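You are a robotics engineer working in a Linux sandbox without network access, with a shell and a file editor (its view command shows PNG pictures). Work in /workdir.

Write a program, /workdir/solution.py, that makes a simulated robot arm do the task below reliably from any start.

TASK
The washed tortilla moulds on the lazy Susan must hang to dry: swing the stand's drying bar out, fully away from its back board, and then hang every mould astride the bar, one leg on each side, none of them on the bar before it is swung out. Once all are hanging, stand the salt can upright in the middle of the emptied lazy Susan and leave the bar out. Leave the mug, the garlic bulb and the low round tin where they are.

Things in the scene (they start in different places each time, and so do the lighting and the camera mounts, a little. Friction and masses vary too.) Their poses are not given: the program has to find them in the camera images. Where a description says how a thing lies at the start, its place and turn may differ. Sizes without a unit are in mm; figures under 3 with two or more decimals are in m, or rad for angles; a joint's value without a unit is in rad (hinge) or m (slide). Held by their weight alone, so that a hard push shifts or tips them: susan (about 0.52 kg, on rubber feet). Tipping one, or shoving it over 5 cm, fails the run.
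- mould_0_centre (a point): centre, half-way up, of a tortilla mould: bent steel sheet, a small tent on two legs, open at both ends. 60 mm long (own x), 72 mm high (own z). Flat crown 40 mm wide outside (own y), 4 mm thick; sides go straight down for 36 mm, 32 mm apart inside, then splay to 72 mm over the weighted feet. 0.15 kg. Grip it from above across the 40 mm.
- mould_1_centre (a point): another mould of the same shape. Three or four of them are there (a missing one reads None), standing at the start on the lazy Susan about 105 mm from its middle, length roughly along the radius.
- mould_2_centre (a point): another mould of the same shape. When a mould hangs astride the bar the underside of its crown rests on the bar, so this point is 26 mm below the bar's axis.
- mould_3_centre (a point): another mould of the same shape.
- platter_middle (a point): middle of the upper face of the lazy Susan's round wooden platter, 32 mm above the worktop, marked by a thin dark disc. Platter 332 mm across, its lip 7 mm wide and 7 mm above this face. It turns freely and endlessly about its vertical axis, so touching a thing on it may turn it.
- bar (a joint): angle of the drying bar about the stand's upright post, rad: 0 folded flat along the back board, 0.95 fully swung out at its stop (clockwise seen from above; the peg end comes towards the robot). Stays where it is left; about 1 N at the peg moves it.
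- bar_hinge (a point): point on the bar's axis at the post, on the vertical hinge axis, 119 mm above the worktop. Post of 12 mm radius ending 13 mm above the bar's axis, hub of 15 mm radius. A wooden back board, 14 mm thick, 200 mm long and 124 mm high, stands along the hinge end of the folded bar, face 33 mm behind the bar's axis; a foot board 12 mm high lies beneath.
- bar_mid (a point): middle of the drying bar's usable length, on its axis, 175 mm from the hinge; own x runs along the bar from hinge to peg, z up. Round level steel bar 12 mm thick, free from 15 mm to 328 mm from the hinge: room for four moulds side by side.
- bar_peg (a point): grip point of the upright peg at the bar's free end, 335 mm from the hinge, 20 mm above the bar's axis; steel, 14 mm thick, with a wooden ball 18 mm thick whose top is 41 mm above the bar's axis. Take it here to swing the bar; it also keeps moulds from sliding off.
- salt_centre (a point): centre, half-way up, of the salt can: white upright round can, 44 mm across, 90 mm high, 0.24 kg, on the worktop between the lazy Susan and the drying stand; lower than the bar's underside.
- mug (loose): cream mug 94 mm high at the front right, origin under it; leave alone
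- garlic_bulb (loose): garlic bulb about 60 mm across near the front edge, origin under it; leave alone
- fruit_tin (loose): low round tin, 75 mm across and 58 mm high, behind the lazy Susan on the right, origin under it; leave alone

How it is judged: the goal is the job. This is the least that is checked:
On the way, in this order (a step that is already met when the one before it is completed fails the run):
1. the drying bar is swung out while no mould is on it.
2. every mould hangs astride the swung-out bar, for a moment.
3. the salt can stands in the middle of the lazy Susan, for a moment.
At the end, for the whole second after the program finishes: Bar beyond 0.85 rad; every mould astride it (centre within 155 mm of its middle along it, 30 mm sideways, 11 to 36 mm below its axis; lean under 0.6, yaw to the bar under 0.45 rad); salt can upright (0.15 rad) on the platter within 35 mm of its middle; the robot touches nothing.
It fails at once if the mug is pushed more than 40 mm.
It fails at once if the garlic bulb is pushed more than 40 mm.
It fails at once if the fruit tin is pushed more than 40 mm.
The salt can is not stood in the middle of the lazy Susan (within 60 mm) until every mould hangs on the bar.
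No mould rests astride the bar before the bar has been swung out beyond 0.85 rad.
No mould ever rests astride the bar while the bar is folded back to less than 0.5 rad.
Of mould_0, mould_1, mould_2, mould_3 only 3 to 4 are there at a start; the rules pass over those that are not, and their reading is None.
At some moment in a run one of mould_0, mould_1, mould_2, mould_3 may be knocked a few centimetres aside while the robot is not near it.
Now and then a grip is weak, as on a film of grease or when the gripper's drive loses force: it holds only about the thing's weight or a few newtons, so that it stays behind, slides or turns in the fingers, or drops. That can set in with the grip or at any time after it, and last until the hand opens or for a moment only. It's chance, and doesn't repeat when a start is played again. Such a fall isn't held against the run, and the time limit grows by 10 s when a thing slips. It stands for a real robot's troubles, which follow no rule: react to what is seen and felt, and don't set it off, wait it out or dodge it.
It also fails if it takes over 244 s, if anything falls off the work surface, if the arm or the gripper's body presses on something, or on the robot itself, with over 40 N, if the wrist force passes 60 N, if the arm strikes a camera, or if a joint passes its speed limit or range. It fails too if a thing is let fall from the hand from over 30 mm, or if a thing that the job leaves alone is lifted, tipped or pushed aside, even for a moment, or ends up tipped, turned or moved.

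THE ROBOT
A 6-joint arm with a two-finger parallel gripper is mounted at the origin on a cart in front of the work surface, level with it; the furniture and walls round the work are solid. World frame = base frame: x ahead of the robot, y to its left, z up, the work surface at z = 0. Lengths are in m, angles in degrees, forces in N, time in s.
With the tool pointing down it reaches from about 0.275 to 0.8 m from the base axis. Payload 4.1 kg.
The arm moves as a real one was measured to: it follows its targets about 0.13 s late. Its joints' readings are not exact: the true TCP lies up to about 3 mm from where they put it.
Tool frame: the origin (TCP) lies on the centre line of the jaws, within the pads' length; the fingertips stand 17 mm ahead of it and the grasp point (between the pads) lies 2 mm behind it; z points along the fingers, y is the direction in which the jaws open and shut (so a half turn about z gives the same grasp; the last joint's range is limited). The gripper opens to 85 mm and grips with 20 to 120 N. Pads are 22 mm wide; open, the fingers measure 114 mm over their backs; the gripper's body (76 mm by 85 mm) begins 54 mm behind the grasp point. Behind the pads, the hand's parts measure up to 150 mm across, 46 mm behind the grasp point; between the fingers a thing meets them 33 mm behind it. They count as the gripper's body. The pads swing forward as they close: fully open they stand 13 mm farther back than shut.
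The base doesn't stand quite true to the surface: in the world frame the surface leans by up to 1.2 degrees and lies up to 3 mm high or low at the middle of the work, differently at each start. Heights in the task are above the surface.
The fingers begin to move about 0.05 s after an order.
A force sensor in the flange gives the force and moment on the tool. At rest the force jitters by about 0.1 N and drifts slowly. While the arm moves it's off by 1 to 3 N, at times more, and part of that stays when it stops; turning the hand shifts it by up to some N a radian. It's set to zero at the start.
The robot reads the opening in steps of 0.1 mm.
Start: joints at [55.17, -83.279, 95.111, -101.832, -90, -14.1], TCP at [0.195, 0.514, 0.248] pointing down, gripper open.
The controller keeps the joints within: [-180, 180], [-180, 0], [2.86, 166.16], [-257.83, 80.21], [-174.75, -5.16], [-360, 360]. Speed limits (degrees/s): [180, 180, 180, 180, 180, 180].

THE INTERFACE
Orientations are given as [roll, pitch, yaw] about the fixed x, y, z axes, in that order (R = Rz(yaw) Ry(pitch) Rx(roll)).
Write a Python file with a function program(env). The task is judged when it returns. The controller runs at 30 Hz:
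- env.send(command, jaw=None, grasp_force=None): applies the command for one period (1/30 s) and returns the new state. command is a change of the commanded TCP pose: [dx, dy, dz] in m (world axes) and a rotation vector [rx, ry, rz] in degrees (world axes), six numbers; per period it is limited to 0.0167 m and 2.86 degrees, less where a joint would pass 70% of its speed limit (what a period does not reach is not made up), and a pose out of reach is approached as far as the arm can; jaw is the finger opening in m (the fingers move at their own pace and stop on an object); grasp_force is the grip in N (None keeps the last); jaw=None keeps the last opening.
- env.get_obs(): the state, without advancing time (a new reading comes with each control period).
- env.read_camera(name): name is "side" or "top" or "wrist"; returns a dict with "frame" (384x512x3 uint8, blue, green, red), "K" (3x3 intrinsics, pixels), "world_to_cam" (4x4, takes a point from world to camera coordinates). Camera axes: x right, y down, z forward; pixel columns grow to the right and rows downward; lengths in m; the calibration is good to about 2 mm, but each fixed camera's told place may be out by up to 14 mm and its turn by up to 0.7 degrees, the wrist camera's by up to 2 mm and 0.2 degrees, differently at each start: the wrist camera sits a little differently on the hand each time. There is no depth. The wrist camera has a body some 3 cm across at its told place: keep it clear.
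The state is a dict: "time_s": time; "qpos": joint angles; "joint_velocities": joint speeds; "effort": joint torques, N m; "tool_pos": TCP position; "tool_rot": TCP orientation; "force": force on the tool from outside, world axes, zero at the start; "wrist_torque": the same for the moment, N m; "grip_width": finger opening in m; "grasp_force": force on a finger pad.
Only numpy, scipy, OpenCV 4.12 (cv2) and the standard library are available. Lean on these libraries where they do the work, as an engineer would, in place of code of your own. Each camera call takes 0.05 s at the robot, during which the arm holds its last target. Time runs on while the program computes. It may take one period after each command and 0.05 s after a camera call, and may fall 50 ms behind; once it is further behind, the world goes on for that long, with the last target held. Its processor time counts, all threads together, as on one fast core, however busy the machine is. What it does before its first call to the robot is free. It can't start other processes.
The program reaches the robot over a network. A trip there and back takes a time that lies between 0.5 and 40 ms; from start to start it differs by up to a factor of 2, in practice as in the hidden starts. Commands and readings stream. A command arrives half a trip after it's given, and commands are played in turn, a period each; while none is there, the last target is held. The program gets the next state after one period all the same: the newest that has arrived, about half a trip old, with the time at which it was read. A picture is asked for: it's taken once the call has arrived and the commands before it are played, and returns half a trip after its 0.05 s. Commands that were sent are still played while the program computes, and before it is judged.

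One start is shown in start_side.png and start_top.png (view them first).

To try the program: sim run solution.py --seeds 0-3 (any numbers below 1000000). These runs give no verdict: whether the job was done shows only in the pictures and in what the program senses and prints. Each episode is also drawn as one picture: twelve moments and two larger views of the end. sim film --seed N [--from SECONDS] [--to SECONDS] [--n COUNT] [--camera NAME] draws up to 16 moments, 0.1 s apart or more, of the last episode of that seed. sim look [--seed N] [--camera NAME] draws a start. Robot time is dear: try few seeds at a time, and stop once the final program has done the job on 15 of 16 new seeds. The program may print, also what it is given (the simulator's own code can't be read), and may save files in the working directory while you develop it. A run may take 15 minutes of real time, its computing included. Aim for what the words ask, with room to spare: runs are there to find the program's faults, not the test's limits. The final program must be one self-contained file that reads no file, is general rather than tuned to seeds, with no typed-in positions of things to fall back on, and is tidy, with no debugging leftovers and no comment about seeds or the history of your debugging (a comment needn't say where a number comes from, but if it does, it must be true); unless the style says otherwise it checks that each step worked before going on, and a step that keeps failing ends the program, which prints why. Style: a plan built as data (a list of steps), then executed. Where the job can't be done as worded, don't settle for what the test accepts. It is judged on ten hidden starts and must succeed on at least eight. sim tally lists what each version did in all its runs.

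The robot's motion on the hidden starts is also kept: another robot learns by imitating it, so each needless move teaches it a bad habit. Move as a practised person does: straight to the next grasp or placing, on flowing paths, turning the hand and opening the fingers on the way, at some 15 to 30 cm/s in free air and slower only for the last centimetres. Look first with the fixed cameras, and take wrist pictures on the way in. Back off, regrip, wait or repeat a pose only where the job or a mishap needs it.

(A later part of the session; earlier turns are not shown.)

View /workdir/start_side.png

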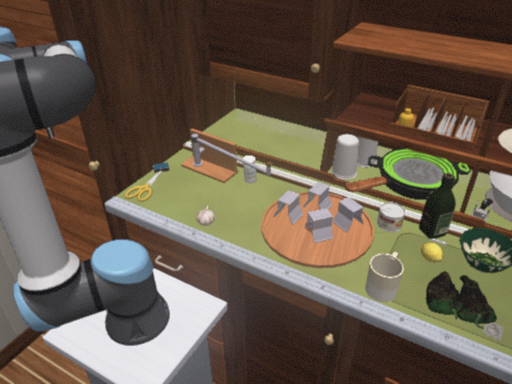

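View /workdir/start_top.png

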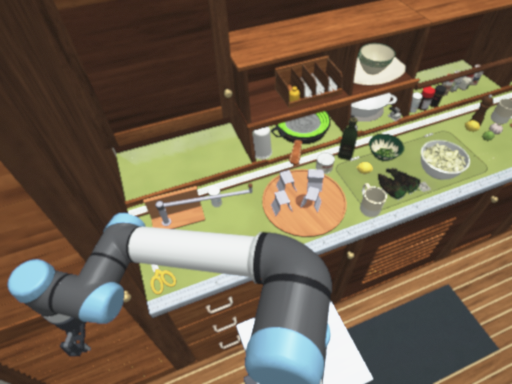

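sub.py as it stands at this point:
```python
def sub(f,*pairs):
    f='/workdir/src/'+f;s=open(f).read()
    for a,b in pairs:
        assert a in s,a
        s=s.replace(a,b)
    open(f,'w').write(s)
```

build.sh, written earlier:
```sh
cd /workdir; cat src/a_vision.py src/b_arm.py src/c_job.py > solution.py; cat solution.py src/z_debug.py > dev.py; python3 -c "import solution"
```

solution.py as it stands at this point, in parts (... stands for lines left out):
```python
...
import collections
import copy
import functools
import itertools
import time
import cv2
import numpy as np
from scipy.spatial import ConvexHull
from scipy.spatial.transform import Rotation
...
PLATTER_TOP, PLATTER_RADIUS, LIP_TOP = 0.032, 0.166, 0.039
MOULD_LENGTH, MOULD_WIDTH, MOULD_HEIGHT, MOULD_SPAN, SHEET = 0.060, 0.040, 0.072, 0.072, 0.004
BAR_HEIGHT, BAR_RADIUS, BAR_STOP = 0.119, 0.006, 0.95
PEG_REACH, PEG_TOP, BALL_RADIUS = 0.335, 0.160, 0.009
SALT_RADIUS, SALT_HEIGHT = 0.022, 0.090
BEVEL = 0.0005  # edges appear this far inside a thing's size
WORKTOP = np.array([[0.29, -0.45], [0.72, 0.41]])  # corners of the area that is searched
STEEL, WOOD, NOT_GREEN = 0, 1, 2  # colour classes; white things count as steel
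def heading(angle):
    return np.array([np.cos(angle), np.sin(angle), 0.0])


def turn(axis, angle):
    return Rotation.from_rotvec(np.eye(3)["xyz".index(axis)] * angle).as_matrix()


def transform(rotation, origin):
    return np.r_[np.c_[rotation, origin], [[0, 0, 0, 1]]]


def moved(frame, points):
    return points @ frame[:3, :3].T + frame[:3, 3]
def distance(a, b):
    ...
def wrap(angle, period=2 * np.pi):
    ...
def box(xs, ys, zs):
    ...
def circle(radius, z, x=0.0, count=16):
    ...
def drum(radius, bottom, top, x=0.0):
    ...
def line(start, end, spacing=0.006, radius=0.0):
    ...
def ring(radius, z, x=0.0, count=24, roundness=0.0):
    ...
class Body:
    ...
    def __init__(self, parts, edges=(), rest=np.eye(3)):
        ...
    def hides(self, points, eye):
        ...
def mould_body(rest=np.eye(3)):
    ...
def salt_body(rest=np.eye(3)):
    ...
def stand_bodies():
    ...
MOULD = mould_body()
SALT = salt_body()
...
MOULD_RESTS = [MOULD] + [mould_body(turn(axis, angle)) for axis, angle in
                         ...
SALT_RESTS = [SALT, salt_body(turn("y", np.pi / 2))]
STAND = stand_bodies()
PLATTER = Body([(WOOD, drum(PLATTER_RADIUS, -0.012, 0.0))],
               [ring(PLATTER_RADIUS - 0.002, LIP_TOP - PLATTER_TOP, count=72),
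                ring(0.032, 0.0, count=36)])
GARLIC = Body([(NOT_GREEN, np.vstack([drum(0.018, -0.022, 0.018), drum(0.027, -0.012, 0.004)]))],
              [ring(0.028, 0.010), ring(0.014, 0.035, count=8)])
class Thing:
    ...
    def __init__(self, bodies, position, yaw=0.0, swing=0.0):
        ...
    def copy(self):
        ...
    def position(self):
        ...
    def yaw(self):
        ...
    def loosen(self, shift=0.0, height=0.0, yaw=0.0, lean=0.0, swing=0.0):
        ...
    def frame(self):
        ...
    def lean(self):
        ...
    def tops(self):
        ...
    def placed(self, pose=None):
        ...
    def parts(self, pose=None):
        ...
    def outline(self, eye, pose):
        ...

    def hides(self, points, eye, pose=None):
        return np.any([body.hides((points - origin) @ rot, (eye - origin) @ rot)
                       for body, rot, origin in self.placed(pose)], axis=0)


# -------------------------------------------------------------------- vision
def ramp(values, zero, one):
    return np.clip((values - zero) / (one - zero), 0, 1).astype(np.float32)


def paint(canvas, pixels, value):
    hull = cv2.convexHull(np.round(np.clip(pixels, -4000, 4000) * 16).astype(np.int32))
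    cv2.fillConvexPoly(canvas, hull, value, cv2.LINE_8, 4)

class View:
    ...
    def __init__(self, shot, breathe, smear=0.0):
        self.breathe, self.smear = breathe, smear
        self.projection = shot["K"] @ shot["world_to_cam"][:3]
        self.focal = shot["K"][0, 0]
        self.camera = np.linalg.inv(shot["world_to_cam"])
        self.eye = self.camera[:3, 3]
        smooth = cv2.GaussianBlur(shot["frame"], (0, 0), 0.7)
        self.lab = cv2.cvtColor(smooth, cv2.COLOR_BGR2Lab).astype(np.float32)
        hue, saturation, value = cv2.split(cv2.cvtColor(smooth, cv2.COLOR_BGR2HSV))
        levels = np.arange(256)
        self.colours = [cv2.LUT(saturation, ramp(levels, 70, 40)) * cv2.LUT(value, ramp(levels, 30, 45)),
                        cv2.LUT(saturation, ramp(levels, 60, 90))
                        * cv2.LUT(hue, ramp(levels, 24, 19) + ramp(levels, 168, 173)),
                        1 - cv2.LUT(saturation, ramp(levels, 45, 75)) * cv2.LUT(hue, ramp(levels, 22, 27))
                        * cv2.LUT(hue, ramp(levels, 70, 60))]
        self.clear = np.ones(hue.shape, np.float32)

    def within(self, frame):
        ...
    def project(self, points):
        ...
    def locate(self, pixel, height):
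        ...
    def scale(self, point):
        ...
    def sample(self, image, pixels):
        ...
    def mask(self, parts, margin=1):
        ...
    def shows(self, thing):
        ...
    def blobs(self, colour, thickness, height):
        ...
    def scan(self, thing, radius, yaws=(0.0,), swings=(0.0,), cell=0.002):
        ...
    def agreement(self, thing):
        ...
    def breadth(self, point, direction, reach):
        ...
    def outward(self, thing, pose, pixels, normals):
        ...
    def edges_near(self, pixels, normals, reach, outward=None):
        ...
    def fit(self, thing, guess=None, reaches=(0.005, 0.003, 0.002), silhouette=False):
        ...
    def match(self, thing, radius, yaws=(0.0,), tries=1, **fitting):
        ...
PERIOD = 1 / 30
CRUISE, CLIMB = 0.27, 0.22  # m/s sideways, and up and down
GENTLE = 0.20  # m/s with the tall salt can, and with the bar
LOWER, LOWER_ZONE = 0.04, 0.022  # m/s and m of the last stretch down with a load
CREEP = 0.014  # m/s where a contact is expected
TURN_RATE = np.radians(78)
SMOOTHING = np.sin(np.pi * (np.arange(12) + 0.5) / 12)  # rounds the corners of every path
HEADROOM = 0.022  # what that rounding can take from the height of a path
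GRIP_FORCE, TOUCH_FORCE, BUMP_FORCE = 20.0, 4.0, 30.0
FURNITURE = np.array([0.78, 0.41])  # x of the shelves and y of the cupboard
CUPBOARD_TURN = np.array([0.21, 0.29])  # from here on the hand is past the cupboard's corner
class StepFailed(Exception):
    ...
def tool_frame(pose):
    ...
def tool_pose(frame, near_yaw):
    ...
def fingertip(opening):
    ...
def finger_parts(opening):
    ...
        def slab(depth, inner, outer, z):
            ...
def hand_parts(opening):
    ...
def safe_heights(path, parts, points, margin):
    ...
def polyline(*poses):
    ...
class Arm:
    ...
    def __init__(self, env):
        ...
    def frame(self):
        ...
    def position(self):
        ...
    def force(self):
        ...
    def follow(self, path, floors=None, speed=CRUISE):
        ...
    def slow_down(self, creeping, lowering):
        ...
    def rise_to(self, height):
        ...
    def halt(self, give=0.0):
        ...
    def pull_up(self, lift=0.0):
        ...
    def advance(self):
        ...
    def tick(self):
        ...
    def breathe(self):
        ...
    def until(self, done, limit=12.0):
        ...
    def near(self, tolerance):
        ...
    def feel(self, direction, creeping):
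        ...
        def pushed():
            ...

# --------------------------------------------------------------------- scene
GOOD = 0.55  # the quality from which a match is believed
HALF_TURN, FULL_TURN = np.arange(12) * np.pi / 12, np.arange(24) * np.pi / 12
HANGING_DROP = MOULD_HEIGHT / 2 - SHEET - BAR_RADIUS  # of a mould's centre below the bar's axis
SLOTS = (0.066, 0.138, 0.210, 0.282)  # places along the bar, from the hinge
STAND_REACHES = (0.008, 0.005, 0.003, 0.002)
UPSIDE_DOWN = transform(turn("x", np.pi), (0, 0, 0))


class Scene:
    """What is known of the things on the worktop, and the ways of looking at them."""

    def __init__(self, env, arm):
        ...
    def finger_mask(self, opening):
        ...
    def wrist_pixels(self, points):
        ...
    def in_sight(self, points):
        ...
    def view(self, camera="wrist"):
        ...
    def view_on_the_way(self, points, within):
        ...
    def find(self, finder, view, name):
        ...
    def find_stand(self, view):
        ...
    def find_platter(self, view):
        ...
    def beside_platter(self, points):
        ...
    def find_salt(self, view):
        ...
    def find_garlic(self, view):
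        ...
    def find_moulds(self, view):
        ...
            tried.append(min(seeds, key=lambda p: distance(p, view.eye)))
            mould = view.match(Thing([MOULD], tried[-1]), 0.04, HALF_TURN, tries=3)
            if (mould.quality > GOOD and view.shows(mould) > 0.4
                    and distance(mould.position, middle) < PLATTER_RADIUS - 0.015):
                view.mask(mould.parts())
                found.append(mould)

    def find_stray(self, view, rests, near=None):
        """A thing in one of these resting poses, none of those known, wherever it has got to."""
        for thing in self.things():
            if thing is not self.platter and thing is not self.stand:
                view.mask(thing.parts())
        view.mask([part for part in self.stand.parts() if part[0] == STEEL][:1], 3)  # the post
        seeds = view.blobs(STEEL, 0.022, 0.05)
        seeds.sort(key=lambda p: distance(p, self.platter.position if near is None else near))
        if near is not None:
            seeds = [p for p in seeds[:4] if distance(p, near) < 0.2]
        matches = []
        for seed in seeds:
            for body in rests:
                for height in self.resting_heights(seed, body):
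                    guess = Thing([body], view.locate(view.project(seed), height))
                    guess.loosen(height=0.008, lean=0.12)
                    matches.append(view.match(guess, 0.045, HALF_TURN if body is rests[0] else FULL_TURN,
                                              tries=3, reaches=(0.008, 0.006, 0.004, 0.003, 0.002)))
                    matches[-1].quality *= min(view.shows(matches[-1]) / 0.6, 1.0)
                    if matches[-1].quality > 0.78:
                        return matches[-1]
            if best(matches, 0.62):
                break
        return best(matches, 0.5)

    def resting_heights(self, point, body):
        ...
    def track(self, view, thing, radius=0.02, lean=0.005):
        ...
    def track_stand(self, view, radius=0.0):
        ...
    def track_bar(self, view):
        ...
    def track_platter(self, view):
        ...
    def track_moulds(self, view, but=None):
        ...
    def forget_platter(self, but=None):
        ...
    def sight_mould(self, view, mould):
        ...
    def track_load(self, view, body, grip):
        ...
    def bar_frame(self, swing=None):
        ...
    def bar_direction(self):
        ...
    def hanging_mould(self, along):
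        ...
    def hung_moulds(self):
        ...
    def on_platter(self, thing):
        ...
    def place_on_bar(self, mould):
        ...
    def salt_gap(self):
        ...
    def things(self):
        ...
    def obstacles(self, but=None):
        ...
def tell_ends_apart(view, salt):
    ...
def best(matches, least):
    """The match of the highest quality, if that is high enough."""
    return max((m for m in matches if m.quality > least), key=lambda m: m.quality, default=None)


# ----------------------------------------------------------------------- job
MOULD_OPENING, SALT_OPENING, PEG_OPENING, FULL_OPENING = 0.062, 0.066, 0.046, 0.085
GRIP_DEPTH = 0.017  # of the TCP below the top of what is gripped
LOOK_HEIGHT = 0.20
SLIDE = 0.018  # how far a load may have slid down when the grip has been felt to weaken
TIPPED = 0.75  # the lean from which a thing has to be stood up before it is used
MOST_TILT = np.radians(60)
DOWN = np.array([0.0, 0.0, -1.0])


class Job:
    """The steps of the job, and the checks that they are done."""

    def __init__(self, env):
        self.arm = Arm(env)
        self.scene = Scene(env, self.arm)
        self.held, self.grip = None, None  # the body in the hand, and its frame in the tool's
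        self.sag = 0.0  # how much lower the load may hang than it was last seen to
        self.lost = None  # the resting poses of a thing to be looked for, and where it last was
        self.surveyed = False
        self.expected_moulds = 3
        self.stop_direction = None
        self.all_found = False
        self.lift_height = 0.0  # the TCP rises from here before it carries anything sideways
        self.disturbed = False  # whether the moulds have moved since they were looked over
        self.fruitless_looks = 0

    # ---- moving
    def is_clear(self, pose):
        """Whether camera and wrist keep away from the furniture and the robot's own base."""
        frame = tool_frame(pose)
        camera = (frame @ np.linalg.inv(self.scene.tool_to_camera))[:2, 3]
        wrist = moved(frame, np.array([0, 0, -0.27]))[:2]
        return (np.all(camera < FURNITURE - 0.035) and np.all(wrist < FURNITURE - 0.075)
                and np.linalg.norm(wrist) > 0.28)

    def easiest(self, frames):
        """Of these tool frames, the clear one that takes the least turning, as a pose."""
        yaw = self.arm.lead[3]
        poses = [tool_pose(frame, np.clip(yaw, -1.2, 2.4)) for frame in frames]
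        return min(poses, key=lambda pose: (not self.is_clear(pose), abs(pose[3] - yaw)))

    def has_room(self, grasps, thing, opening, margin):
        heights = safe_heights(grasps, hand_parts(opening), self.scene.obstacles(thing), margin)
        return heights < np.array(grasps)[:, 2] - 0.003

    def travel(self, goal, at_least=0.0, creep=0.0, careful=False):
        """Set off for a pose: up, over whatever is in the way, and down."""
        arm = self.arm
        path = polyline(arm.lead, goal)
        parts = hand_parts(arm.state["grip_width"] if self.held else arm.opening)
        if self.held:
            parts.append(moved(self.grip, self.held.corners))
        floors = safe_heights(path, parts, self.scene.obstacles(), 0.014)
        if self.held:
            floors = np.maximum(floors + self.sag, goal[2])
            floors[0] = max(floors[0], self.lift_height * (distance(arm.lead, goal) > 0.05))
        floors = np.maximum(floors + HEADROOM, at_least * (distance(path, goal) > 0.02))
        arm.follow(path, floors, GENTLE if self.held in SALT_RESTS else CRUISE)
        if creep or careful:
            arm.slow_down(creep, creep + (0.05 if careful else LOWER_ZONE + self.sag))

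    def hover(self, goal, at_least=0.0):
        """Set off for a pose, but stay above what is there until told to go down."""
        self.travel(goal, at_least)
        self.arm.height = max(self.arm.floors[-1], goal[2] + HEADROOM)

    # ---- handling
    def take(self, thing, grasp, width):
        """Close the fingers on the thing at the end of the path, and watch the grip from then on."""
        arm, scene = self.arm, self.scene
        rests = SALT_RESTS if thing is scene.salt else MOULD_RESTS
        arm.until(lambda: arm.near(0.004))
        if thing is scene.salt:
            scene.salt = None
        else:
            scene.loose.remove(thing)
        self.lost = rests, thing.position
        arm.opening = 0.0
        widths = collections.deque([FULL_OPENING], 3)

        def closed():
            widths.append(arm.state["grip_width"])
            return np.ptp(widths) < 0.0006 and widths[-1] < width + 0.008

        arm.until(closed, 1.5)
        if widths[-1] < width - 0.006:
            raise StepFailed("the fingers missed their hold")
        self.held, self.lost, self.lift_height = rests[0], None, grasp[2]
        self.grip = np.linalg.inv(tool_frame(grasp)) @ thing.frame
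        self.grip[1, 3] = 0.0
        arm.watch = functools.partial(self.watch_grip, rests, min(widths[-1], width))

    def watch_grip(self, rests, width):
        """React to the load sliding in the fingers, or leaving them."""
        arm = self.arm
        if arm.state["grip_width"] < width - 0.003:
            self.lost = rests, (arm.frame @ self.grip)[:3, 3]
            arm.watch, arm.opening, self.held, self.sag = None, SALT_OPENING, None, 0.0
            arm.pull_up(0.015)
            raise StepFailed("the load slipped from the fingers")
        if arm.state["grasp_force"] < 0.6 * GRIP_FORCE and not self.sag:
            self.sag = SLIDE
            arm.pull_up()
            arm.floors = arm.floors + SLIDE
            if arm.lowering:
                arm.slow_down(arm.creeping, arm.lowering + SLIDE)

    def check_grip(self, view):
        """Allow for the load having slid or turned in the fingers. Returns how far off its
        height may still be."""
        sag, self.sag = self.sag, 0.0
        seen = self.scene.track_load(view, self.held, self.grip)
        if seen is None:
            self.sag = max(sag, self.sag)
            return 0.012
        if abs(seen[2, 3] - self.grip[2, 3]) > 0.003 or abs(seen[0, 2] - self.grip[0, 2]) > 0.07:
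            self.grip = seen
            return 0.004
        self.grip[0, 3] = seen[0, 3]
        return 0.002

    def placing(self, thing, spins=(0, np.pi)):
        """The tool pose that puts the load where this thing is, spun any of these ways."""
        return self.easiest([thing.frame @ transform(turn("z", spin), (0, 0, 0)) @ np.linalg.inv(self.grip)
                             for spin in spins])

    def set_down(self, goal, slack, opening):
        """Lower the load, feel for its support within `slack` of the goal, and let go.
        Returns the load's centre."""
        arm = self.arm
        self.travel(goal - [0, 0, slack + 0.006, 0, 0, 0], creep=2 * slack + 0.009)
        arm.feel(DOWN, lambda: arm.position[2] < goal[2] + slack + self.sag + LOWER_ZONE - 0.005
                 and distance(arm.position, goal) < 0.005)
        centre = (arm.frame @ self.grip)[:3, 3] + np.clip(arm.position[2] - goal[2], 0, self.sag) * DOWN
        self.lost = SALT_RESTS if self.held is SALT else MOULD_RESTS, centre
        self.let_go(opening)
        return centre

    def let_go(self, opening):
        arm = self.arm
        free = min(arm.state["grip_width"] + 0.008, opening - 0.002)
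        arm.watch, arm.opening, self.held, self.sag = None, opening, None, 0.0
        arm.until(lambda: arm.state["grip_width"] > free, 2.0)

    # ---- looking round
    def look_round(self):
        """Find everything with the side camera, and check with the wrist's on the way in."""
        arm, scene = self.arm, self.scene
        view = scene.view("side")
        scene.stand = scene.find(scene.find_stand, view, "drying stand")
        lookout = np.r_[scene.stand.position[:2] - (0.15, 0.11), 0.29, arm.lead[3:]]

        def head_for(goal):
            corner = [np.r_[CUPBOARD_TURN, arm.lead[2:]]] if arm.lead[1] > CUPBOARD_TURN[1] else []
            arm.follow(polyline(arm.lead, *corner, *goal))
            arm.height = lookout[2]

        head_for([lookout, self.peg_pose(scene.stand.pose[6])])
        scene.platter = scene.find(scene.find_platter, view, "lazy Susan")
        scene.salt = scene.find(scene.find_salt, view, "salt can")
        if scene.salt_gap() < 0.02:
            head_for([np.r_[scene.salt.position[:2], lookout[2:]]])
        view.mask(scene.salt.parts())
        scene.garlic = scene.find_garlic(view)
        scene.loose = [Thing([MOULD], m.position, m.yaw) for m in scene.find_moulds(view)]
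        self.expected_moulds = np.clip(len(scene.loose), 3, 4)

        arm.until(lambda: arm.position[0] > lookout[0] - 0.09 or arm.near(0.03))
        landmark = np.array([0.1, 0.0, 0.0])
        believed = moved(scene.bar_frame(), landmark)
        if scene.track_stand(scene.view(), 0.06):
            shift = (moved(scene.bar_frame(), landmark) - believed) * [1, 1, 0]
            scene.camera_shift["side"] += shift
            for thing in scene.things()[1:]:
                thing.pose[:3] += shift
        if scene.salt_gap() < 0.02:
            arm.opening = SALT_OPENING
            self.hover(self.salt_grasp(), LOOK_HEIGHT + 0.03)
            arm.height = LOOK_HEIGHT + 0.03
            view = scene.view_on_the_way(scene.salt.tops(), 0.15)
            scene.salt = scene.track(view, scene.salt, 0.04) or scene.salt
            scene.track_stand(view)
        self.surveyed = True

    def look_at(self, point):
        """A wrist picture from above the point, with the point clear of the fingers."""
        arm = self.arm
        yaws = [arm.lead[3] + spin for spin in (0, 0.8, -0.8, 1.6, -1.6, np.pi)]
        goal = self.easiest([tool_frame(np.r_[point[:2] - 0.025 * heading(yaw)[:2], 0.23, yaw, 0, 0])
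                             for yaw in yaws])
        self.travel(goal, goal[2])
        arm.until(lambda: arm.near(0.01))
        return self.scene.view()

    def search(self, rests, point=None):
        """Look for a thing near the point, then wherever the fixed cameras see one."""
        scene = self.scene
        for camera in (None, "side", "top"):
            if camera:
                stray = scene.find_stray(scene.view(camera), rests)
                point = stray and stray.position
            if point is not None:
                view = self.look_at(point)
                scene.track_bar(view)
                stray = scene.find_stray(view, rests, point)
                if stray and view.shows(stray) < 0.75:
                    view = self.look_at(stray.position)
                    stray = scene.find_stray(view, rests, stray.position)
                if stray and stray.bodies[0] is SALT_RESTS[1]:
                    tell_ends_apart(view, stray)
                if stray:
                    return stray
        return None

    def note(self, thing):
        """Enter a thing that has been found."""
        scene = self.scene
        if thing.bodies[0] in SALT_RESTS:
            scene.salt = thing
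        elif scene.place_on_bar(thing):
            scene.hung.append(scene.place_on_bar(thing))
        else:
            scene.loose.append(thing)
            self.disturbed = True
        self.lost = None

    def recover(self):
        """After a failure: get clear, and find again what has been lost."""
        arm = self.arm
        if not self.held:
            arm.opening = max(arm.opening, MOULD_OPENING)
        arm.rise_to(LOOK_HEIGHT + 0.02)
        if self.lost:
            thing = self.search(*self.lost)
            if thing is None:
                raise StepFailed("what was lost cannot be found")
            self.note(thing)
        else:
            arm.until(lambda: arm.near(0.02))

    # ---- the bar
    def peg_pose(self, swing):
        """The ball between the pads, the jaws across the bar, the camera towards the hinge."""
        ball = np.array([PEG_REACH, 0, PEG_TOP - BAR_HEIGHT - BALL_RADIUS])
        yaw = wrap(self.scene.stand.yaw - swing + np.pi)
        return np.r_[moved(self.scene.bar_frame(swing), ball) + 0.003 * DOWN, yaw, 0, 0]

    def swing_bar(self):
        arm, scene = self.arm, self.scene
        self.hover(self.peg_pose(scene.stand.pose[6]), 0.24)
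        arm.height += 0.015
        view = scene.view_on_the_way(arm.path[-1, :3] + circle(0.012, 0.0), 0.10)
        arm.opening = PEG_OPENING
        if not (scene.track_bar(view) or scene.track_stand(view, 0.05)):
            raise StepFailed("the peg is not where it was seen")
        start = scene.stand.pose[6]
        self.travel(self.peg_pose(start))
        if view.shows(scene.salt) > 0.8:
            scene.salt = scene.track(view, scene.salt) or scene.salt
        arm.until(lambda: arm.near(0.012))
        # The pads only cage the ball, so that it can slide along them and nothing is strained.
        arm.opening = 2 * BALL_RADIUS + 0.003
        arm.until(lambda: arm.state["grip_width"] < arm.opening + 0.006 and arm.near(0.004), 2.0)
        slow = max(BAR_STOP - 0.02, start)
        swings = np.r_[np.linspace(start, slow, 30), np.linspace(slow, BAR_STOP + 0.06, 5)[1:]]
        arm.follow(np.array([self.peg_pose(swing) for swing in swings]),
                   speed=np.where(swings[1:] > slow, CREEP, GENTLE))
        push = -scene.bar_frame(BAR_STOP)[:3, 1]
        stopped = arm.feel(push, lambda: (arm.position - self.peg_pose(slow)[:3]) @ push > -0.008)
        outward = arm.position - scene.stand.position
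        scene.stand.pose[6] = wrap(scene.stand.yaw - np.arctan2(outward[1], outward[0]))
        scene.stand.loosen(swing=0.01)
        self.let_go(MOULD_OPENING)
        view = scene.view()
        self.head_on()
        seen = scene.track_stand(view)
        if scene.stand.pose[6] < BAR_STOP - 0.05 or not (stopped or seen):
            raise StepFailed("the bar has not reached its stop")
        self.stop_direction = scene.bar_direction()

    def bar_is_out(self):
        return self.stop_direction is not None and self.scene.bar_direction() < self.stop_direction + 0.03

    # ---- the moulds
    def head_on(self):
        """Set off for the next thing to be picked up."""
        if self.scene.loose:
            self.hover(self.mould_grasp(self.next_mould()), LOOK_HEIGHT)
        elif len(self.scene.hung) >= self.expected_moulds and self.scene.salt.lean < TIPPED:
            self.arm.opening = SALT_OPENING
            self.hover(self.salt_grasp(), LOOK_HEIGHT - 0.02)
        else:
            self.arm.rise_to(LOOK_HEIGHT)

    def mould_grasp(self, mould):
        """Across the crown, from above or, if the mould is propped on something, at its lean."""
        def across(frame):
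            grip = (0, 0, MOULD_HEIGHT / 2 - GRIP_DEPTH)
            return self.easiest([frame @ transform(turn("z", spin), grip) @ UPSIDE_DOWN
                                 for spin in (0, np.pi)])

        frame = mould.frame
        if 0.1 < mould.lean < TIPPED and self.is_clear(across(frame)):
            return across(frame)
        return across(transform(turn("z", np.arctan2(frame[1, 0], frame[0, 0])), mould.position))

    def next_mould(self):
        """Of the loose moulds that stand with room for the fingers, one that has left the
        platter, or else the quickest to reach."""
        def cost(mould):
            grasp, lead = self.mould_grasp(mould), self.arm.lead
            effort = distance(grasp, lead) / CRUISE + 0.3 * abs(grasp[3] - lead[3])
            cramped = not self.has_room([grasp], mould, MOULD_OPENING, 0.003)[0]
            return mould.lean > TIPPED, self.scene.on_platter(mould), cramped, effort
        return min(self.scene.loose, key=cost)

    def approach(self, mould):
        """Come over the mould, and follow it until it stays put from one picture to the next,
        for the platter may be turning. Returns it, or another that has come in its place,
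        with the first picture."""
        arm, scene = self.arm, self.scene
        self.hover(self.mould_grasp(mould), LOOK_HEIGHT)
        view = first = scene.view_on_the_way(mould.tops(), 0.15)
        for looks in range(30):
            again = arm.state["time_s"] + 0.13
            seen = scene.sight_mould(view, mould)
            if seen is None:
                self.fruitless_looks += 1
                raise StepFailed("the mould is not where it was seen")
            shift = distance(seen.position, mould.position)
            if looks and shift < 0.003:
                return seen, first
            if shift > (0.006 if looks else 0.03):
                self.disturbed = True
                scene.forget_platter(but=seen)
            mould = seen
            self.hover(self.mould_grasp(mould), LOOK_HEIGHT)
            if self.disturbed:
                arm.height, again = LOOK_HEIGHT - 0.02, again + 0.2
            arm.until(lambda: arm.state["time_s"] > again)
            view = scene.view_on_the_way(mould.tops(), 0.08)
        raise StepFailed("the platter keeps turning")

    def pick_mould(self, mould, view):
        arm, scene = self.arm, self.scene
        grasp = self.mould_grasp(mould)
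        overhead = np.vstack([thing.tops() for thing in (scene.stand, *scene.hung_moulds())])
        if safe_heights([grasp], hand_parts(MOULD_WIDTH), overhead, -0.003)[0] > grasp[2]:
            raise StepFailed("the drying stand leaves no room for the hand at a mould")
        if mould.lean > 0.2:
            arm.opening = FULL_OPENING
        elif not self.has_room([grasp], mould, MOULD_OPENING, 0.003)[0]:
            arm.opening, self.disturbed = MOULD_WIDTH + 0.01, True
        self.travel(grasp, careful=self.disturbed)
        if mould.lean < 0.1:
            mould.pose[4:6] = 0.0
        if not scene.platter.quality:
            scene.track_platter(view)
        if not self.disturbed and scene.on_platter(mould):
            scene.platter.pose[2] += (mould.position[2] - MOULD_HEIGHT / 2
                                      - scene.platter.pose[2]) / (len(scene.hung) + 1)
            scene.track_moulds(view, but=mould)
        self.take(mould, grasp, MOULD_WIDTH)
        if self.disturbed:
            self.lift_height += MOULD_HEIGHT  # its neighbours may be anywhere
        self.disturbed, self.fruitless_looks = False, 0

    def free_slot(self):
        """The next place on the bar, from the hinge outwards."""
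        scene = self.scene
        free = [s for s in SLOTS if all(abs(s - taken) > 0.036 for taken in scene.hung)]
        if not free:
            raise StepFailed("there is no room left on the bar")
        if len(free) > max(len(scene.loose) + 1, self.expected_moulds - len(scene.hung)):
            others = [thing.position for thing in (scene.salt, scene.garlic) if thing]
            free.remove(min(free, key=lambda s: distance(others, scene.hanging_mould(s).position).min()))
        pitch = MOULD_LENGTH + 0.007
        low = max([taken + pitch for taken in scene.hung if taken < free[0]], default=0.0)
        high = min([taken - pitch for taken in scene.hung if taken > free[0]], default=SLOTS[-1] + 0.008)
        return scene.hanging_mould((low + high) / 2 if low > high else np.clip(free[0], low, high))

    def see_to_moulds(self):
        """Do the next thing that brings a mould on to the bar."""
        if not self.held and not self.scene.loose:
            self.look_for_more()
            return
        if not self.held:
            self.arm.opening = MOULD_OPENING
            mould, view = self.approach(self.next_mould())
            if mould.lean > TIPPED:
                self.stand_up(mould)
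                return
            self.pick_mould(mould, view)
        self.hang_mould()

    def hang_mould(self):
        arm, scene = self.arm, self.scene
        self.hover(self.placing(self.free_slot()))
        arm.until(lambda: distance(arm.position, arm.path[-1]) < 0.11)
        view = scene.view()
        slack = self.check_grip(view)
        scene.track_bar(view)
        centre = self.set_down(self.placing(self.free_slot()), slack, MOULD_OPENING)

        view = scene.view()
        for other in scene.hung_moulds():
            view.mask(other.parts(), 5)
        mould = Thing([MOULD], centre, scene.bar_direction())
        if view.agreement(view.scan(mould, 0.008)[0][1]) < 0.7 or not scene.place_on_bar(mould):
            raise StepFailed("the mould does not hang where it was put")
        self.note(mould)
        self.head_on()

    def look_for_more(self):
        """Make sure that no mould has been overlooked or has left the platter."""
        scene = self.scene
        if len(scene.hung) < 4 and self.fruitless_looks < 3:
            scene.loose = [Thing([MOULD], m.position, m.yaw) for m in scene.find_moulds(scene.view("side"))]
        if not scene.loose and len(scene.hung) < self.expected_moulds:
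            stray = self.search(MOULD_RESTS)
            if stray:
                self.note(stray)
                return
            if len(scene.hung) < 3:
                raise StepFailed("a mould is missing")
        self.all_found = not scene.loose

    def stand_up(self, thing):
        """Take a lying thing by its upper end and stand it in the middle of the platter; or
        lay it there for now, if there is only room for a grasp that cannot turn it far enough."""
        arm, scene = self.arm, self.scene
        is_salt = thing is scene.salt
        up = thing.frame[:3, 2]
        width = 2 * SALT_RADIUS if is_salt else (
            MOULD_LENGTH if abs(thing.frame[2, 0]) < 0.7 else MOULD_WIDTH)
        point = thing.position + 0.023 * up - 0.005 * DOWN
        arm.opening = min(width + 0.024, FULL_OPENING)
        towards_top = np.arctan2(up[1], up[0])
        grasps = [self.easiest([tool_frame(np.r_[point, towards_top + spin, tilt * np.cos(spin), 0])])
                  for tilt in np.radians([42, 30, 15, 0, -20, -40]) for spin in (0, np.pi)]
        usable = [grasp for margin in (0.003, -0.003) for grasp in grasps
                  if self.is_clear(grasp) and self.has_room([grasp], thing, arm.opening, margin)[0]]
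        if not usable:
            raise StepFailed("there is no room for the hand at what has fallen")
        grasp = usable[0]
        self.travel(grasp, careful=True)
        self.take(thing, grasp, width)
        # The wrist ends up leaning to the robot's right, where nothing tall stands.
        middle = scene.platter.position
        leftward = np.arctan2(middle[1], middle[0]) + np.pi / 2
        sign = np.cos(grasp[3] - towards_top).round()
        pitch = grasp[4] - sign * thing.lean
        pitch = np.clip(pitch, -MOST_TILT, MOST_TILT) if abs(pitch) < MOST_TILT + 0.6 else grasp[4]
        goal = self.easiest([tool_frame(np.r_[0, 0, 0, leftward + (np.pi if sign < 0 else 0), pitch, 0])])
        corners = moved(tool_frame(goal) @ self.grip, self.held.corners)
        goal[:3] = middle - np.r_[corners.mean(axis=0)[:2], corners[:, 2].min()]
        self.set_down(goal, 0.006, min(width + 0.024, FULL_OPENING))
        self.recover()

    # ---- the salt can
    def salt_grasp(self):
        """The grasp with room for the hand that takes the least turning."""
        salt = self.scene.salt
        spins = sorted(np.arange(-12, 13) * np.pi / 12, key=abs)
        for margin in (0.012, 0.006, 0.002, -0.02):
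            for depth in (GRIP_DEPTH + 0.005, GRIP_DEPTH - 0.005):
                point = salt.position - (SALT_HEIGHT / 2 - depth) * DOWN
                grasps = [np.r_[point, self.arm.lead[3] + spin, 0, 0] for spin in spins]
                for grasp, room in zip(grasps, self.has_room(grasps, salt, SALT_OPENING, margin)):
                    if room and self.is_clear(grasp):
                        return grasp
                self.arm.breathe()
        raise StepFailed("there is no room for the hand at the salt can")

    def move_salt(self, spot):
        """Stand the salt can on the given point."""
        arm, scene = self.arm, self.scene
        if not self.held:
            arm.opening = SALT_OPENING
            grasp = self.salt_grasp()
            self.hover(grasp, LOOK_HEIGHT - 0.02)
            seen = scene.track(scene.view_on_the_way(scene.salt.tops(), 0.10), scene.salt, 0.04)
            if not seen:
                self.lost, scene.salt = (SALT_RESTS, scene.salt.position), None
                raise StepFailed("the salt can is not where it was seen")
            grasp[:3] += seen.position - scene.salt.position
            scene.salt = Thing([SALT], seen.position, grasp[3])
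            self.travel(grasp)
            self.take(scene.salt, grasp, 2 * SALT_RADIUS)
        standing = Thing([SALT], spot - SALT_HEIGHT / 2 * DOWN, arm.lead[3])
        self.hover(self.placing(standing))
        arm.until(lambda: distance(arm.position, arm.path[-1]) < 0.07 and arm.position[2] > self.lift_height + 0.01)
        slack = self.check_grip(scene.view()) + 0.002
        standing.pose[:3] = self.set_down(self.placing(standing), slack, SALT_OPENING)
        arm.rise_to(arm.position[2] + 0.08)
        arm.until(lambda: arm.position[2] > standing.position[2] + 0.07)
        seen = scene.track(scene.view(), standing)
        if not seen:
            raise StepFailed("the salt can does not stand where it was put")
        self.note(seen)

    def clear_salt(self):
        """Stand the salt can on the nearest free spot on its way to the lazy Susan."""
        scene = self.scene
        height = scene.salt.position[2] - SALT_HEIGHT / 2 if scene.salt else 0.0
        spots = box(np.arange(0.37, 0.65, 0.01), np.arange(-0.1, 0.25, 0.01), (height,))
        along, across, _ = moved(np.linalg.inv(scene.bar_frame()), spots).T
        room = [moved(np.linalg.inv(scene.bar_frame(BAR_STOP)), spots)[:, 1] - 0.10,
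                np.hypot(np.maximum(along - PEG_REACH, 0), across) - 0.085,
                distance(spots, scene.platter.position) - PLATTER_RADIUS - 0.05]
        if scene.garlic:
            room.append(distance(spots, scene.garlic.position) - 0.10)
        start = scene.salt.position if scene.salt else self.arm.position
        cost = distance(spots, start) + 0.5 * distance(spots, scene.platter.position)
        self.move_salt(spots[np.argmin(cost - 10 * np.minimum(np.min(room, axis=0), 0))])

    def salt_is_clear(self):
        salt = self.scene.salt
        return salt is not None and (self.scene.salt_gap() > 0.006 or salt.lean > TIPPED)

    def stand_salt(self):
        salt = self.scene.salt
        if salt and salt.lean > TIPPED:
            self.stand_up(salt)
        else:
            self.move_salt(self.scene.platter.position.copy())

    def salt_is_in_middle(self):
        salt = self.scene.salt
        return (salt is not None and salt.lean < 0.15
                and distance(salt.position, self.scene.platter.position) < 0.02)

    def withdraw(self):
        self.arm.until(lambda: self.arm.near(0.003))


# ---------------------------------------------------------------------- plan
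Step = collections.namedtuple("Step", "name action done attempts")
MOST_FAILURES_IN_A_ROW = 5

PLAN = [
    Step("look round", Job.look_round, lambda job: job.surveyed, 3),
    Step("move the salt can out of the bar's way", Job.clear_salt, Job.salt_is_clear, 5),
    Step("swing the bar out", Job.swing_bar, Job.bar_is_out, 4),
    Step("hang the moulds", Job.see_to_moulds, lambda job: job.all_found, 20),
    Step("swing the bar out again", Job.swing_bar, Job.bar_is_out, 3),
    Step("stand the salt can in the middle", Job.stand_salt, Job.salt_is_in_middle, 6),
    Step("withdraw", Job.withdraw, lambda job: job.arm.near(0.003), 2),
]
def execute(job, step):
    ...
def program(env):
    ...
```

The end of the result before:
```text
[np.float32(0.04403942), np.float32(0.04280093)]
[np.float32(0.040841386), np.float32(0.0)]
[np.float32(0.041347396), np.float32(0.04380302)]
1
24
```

```bash
cd /workdir; python3 - <<'E'
import ast,re,collections
s=open('solution.py').read();t=ast.parse(s)
names=set()
for n in ast.walk(t):
    if isinstance(n,(ast.FunctionDef,ast.ClassDef)): names.add(n.name)
    if isinstance(n,ast.Name) and isinstance(n.ctx,ast.Store): names.add(n.id)
    if isinstance(n,ast.Attribute) and isinstance(n.ctx,ast.Store): names.add(n.attr)
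    if isinstance(n,ast.arg): names.add(n.arg)
    if isinstance(n,ast.alias): names.add(n.name)
print([n for n in names if len(re.findall(r'\b'+re.escape(n)+r'\b',s))<2])
E
awk 'length>104 {print FILENAME": "FNR": "$0}' src/[abc]*.py; python3 show.py logs/r22291851.pkl p
```

View /tmp/p.png

```text
['numpy', 'program']
src/a_vision.py: 268:         self.colours = [cv2.LUT(saturation, ramp(levels, 70, 40)) * cv2.LUT(value, ramp(levels, 30, 45)),
src/a_vision.py: 271:                         1 - cv2.LUT(saturation, ramp(levels, 45, 75)) * cv2.LUT(hue, ramp(levels, 22, 27))
src/a_vision.py: 446:                 weights = 0.25 / blur ** 2 / (1 + ((offsets[met] - slopes @ change) / tolerance) ** 2) ** 2
src/b_arm.py: 72:             under = np.all((local[:, :2] > low[:2] - margin) & (local[:, :2] < high[:2] + margin), axis=1)
src/c_job.py: 143:                     matches.append(view.match(guess, 0.045, HALF_TURN if body is rests[0] else FULL_TURN,
src/c_job.py: 442:         return self.easiest([thing.frame @ transform(turn("z", spin), (0, 0, 0)) @ np.linalg.inv(self.grip)
src/c_job.py: 600:         return self.stop_direction is not None and self.scene.bar_direction() < self.stop_direction + 0.03
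src/c_job.py: 694:             free.remove(min(free, key=lambda s: distance(others, scene.hanging_mould(s).position).min()))
src/c_job.py: 697:         high = min([taken - pitch for taken in scene.hung if taken > free[0]], default=SLOTS[-1] + 0.008)
src/c_job.py: 736:             scene.loose = [Thing([MOULD], m.position, m.yaw) for m in scene.find_moulds(scene.view("side"))]
src/c_job.py: 772:         goal = self.easiest([tool_frame(np.r_[0, 0, 0, leftward + (np.pi if sign < 0 else 0), pitch, 0])])
src/c_job.py: 810:         arm.until(lambda: distance(arm.position, arm.path[-1]) < 0.07 and arm.position[2] > self.lift_height + 0.01)
```

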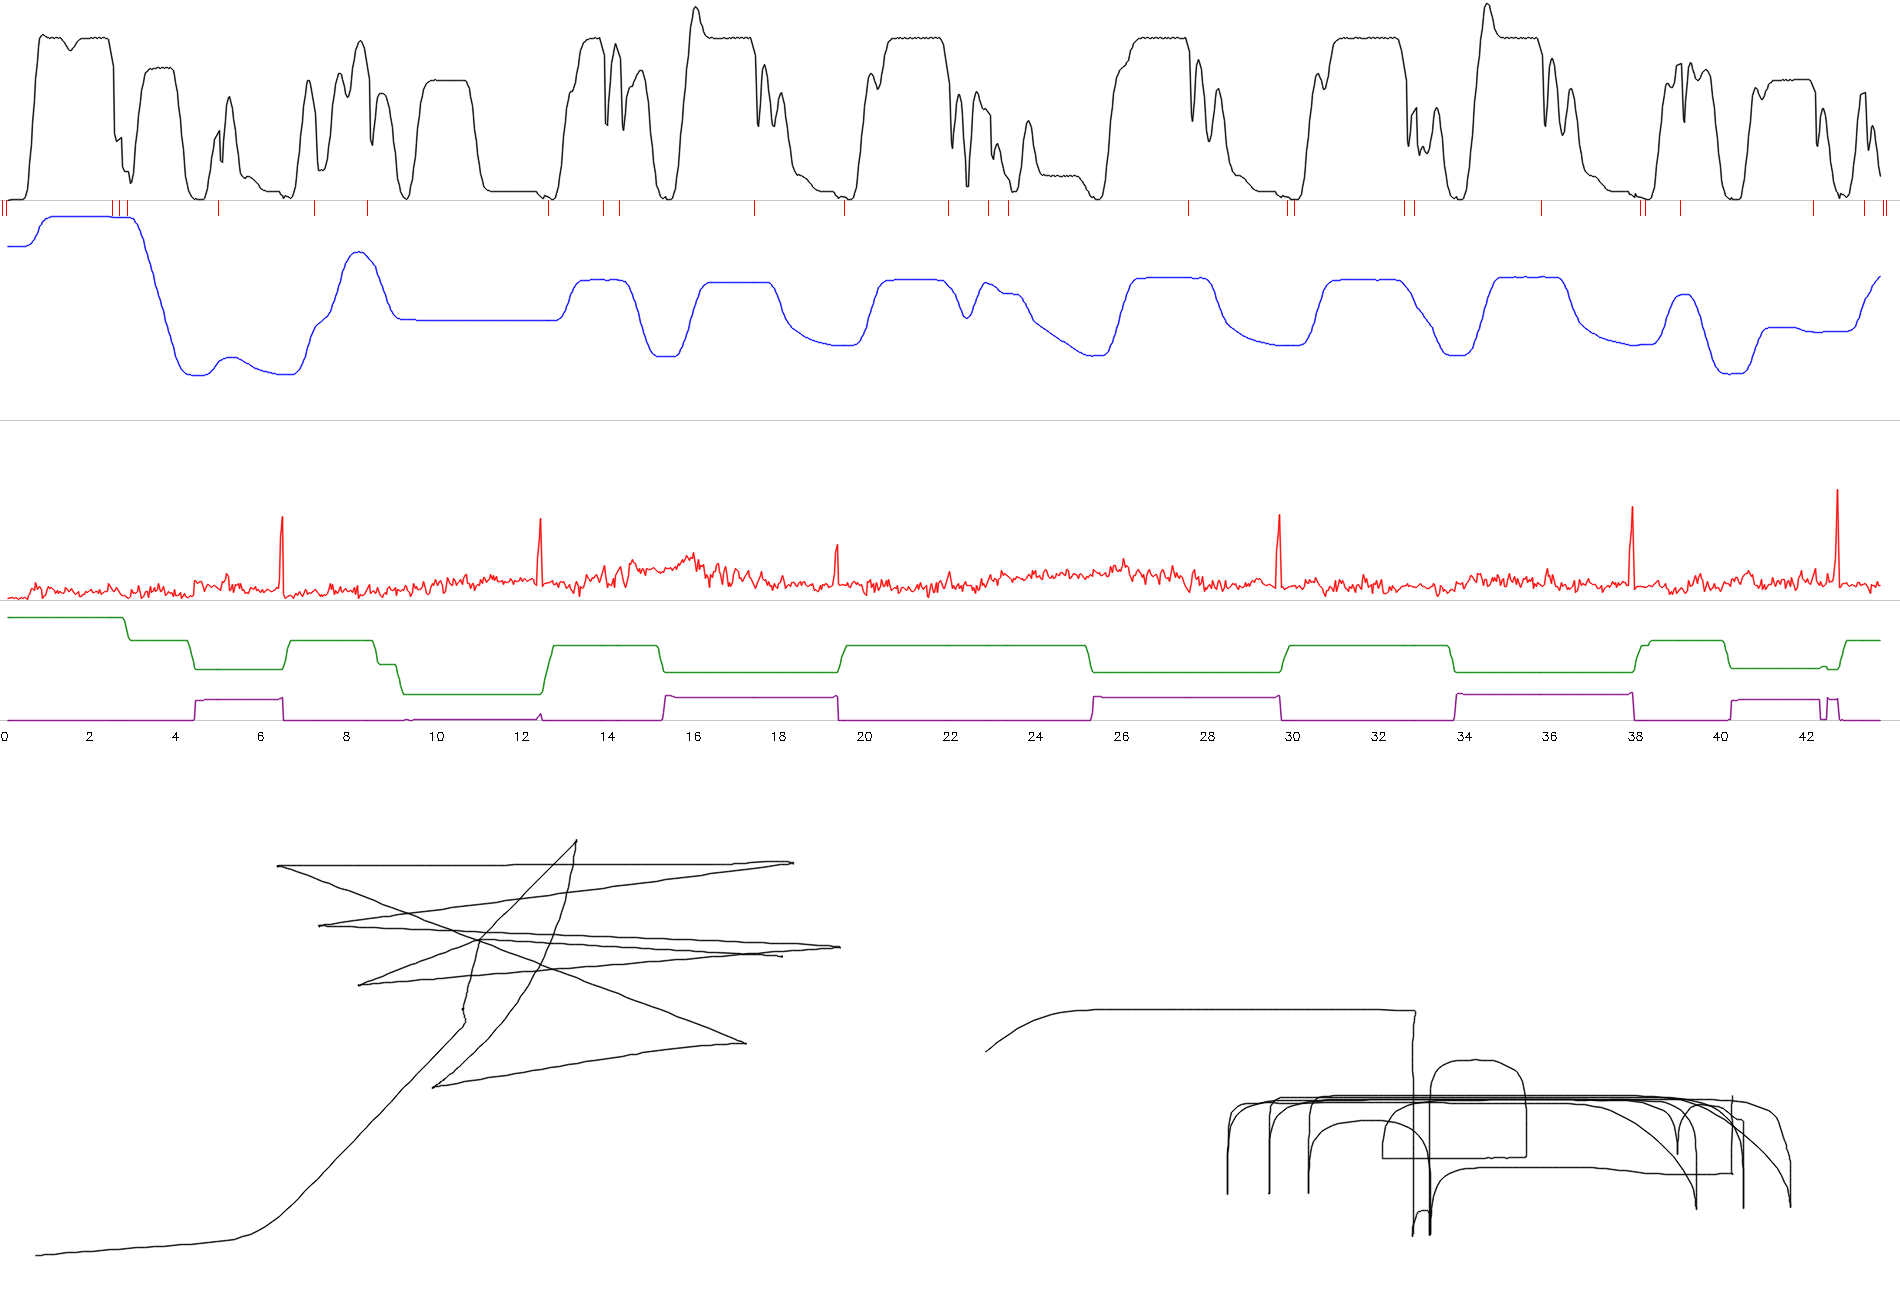

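```bash
cd /workdir; python3 - <<'E'
from sub import sub
sub('a_vision.py',
('''        levels = np.arange(256)
        self.colours = [cv2.LUT(saturation, ramp(levels, 70, 40)) * cv2.LUT(value, ramp(levels, 30, 45)),
                        cv2.LUT(saturation, ramp(levels, 60, 90))
                        * cv2.LUT(hue, ramp(levels, 24, 19) + ramp(levels, 168, 173)),
                        1 - cv2.LUT(saturation, ramp(levels, 45, 75)) * cv2.LUT(hue, ramp(levels, 22, 27))
                        * cv2.LUT(hue, ramp(levels, 70, 60))]
''','''        steel = cv2.LUT(saturation, ramp(70, 40)) * cv2.LUT(value, ramp(30, 45))
        wood = cv2.LUT(saturation, ramp(60, 90)) * cv2.LUT(hue, ramp(24, 19) + ramp(168, 173))
        green = cv2.LUT(saturation, ramp(45, 75)) * cv2.LUT(hue, ramp(22, 27) * ramp(70, 60))
        self.colours = [steel, wood, 1 - green]
'''),
('''def ramp(values, zero, one):
    return np.clip((values - zero) / (one - zero), 0, 1).astype(np.float32)
''','''def ramp(zero, one):
    """A look-up table that goes from 0 at one level to 1 at the other."""
    return np.clip((np.arange(256) - zero) / (one - zero), 0, 1).astype(np.float32)
'''),
('''                weights = 0.25 / blur ** 2 / (1 + ((offsets[met] - slopes @ change) / tolerance) ** 2) ** 2
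''','''                misfit = (offsets[met] - slopes @ change) / tolerance
                weights = 0.25 / blur ** 2 / (1 + misfit ** 2) ** 2
'''),
('''def transform(rotation, origin):''','''def transform(rotation, origin=(0, 0, 0)):'''))
sub('b_arm.py',
('''            under = np.all((local[:, :2] > low[:2] - margin) & (local[:, :2] < high[:2] + margin), axis=1)
''','''            under = np.all(((local > low - margin) & (local < high + margin))[:, :2], axis=1)
'''))
sub('c_job.py',
('''transform(turn("x", np.pi), (0, 0, 0))''','''transform(turn("x", np.pi))'''),
('''transform(turn("z", spin), (0, 0, 0))''','''transform(turn("z", spin))'''),
('''                    matches.append(view.match(guess, 0.045, HALF_TURN if body is rests[0] else FULL_TURN,
                                              tries=3, reaches=(0.008, 0.006, 0.004, 0.003, 0.002)))
''','''                    yaws = HALF_TURN if body is rests[0] else FULL_TURN
                    matches.append(view.match(guess, 0.045, yaws, tries=3,
                                              reaches=(0.008, 0.006, 0.004, 0.003, 0.002)))
'''),
('''        return self.stop_direction is not None and self.scene.bar_direction() < self.stop_direction + 0.03
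''','''        return (self.stop_direction is not None
                and self.scene.bar_direction() < self.stop_direction + 0.03)
'''),
('''            free.remove(min(free, key=lambda s: distance(others, scene.hanging_mould(s).position).min()))
''','''            rooms = [distance(others, scene.hanging_mould(s).position).min() for s in free]
            del free[np.argmin(rooms)]  # a place can be spared: the one nearest to other things
'''),
('''        high = min([taken - pitch for taken in scene.hung if taken > free[0]], default=SLOTS[-1] + 0.008)
''','''        high = min([taken - pitch for taken in scene.hung if taken > free[0]],
                   default=SLOTS[-1] + 0.008)
'''),
('''            scene.loose = [Thing([MOULD], m.position, m.yaw) for m in scene.find_moulds(scene.view("side"))]
''','''            scene.list_moulds(scene.view("side"))
'''),
('''        scene.loose = [Thing([MOULD], m.position, m.yaw) for m in scene.find_moulds(view)]
''','''        scene.list_moulds(view)
'''),
('''    def find_stray(self''','''    def list_moulds(self, view):
        self.loose = [Thing([MOULD], mould.position, mould.yaw) for mould in self.find_moulds(view)]

    def find_stray(self'''),
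('''        goal = self.easiest([tool_frame(np.r_[0, 0, 0, leftward + (np.pi if sign < 0 else 0), pitch, 0])])
''','''        yaw = leftward + (np.pi if sign < 0 else 0)
        goal = self.easiest([tool_frame(np.r_[0, 0, 0, yaw, pitch, 0])])
'''),
('''        arm.until(lambda: distance(arm.position, arm.path[-1]) < 0.07 and arm.position[2] > self.lift_height + 0.01)
''','''        arm.until(lambda: distance(arm.position, arm.path[-1]) < 0.07
                  and arm.position[2] > self.lift_height + 0.01)
'''),
('''Job.stand_salt, Job.salt_is_in_middle''','''Job.stand_salt, Job.salt_is_in_middle'''))
E
sh build.sh; grep -n "ramp(" solution.py | wc -l; cp solution.py /tmp/final_a.py; sim run solution.py --seeds 100-107 | sed 's/peaks (forces.*limit)//'
```

```text
4
seed 100: ran (48.85 s, 0.11 s of it while the program computed)
  : {'wrist_N': 18.34, 'joint_speed': 0.42}
  printed:
    Done: 4 moulds hang on the bar and the salt can stands in the middle.
seed 101: ran (38.95 s, 0.15 s of it while the program computed)
  : {'wrist_N': 60.23, 'joint_speed': 0.38}
  printed:
    27.3 s, hang the moulds: the load slipped from the fingers
    34.1 s, hang the moulds: the hand ran into something
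    35.7 s, hang the moulds: the hand ran into something
    37.3 s, hang the moulds: the hand ran into something
    38.8 s, hang the moulds: the hand ran into something
    Stopped: could not hang the moulds, because the hand ran into something.
seed 102: ran (42.33 s, 0.12 s of it while the program computed)
  : {'wrist_N': 19.56, 'joint_speed': 0.49}
  printed:
    Done: 3 moulds hang on the bar and the salt can stands in the middle.
seed 103: ran (37.25 s, 0.15 s of it while the program computed)
  : {'wrist_N': 16.69, 'joint_speed': 0.3}
  printed:
    Done: 3 moulds hang on the bar and the salt can stands in the middle.
seed 104: ran (36.56 s)
  : {'wrist_N': 19.57, 'joint_speed': 0.43}
  printed:
    Done: 3 moulds hang on the bar and the salt can stands in the middle.
seed 105: ran (42.98 s)
  : {'wrist_N': 19.67, 'joint_speed': 0.39}
  printed:
    Done: 3 moulds hang on the bar and the salt can stands in the middle.
seed 106: ran (37.08 s, 0.08 s of it while the program computed)
  : {'wrist_N': 19.48, 'joint_speed': 0.38}
  printed:
    Done: 3 moulds hang on the bar and the salt can stands in the middle.
seed 107: ran (45.28 s, 0.06 s of it while the program computed)
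  : {'wrist_N': 15.8, 'joint_speed': 0.52}
  printed:
    Done: 4 moulds hang on the bar and the salt can stands in the middle.
seed 100 drawn, picture: /workdir/pics/film_88_100.png
seed 101 drawn, picture: /workdir/pics/film_88_101.png
seed 102 drawn, picture: /workdir/pics/film_88_102.png
seed 103 drawn, picture: /workdir/pics/film_88_103.png
seed 104 drawn, picture: /workdir/pics/film_88_104.png
seed 105 drawn, picture: /workdir/pics/film_88_105.png
seed 106 drawn, picture: /workdir/pics/film_88_106.png
seed 107 drawn, picture: /workdir/pics/film_88_107.png
8 run
```

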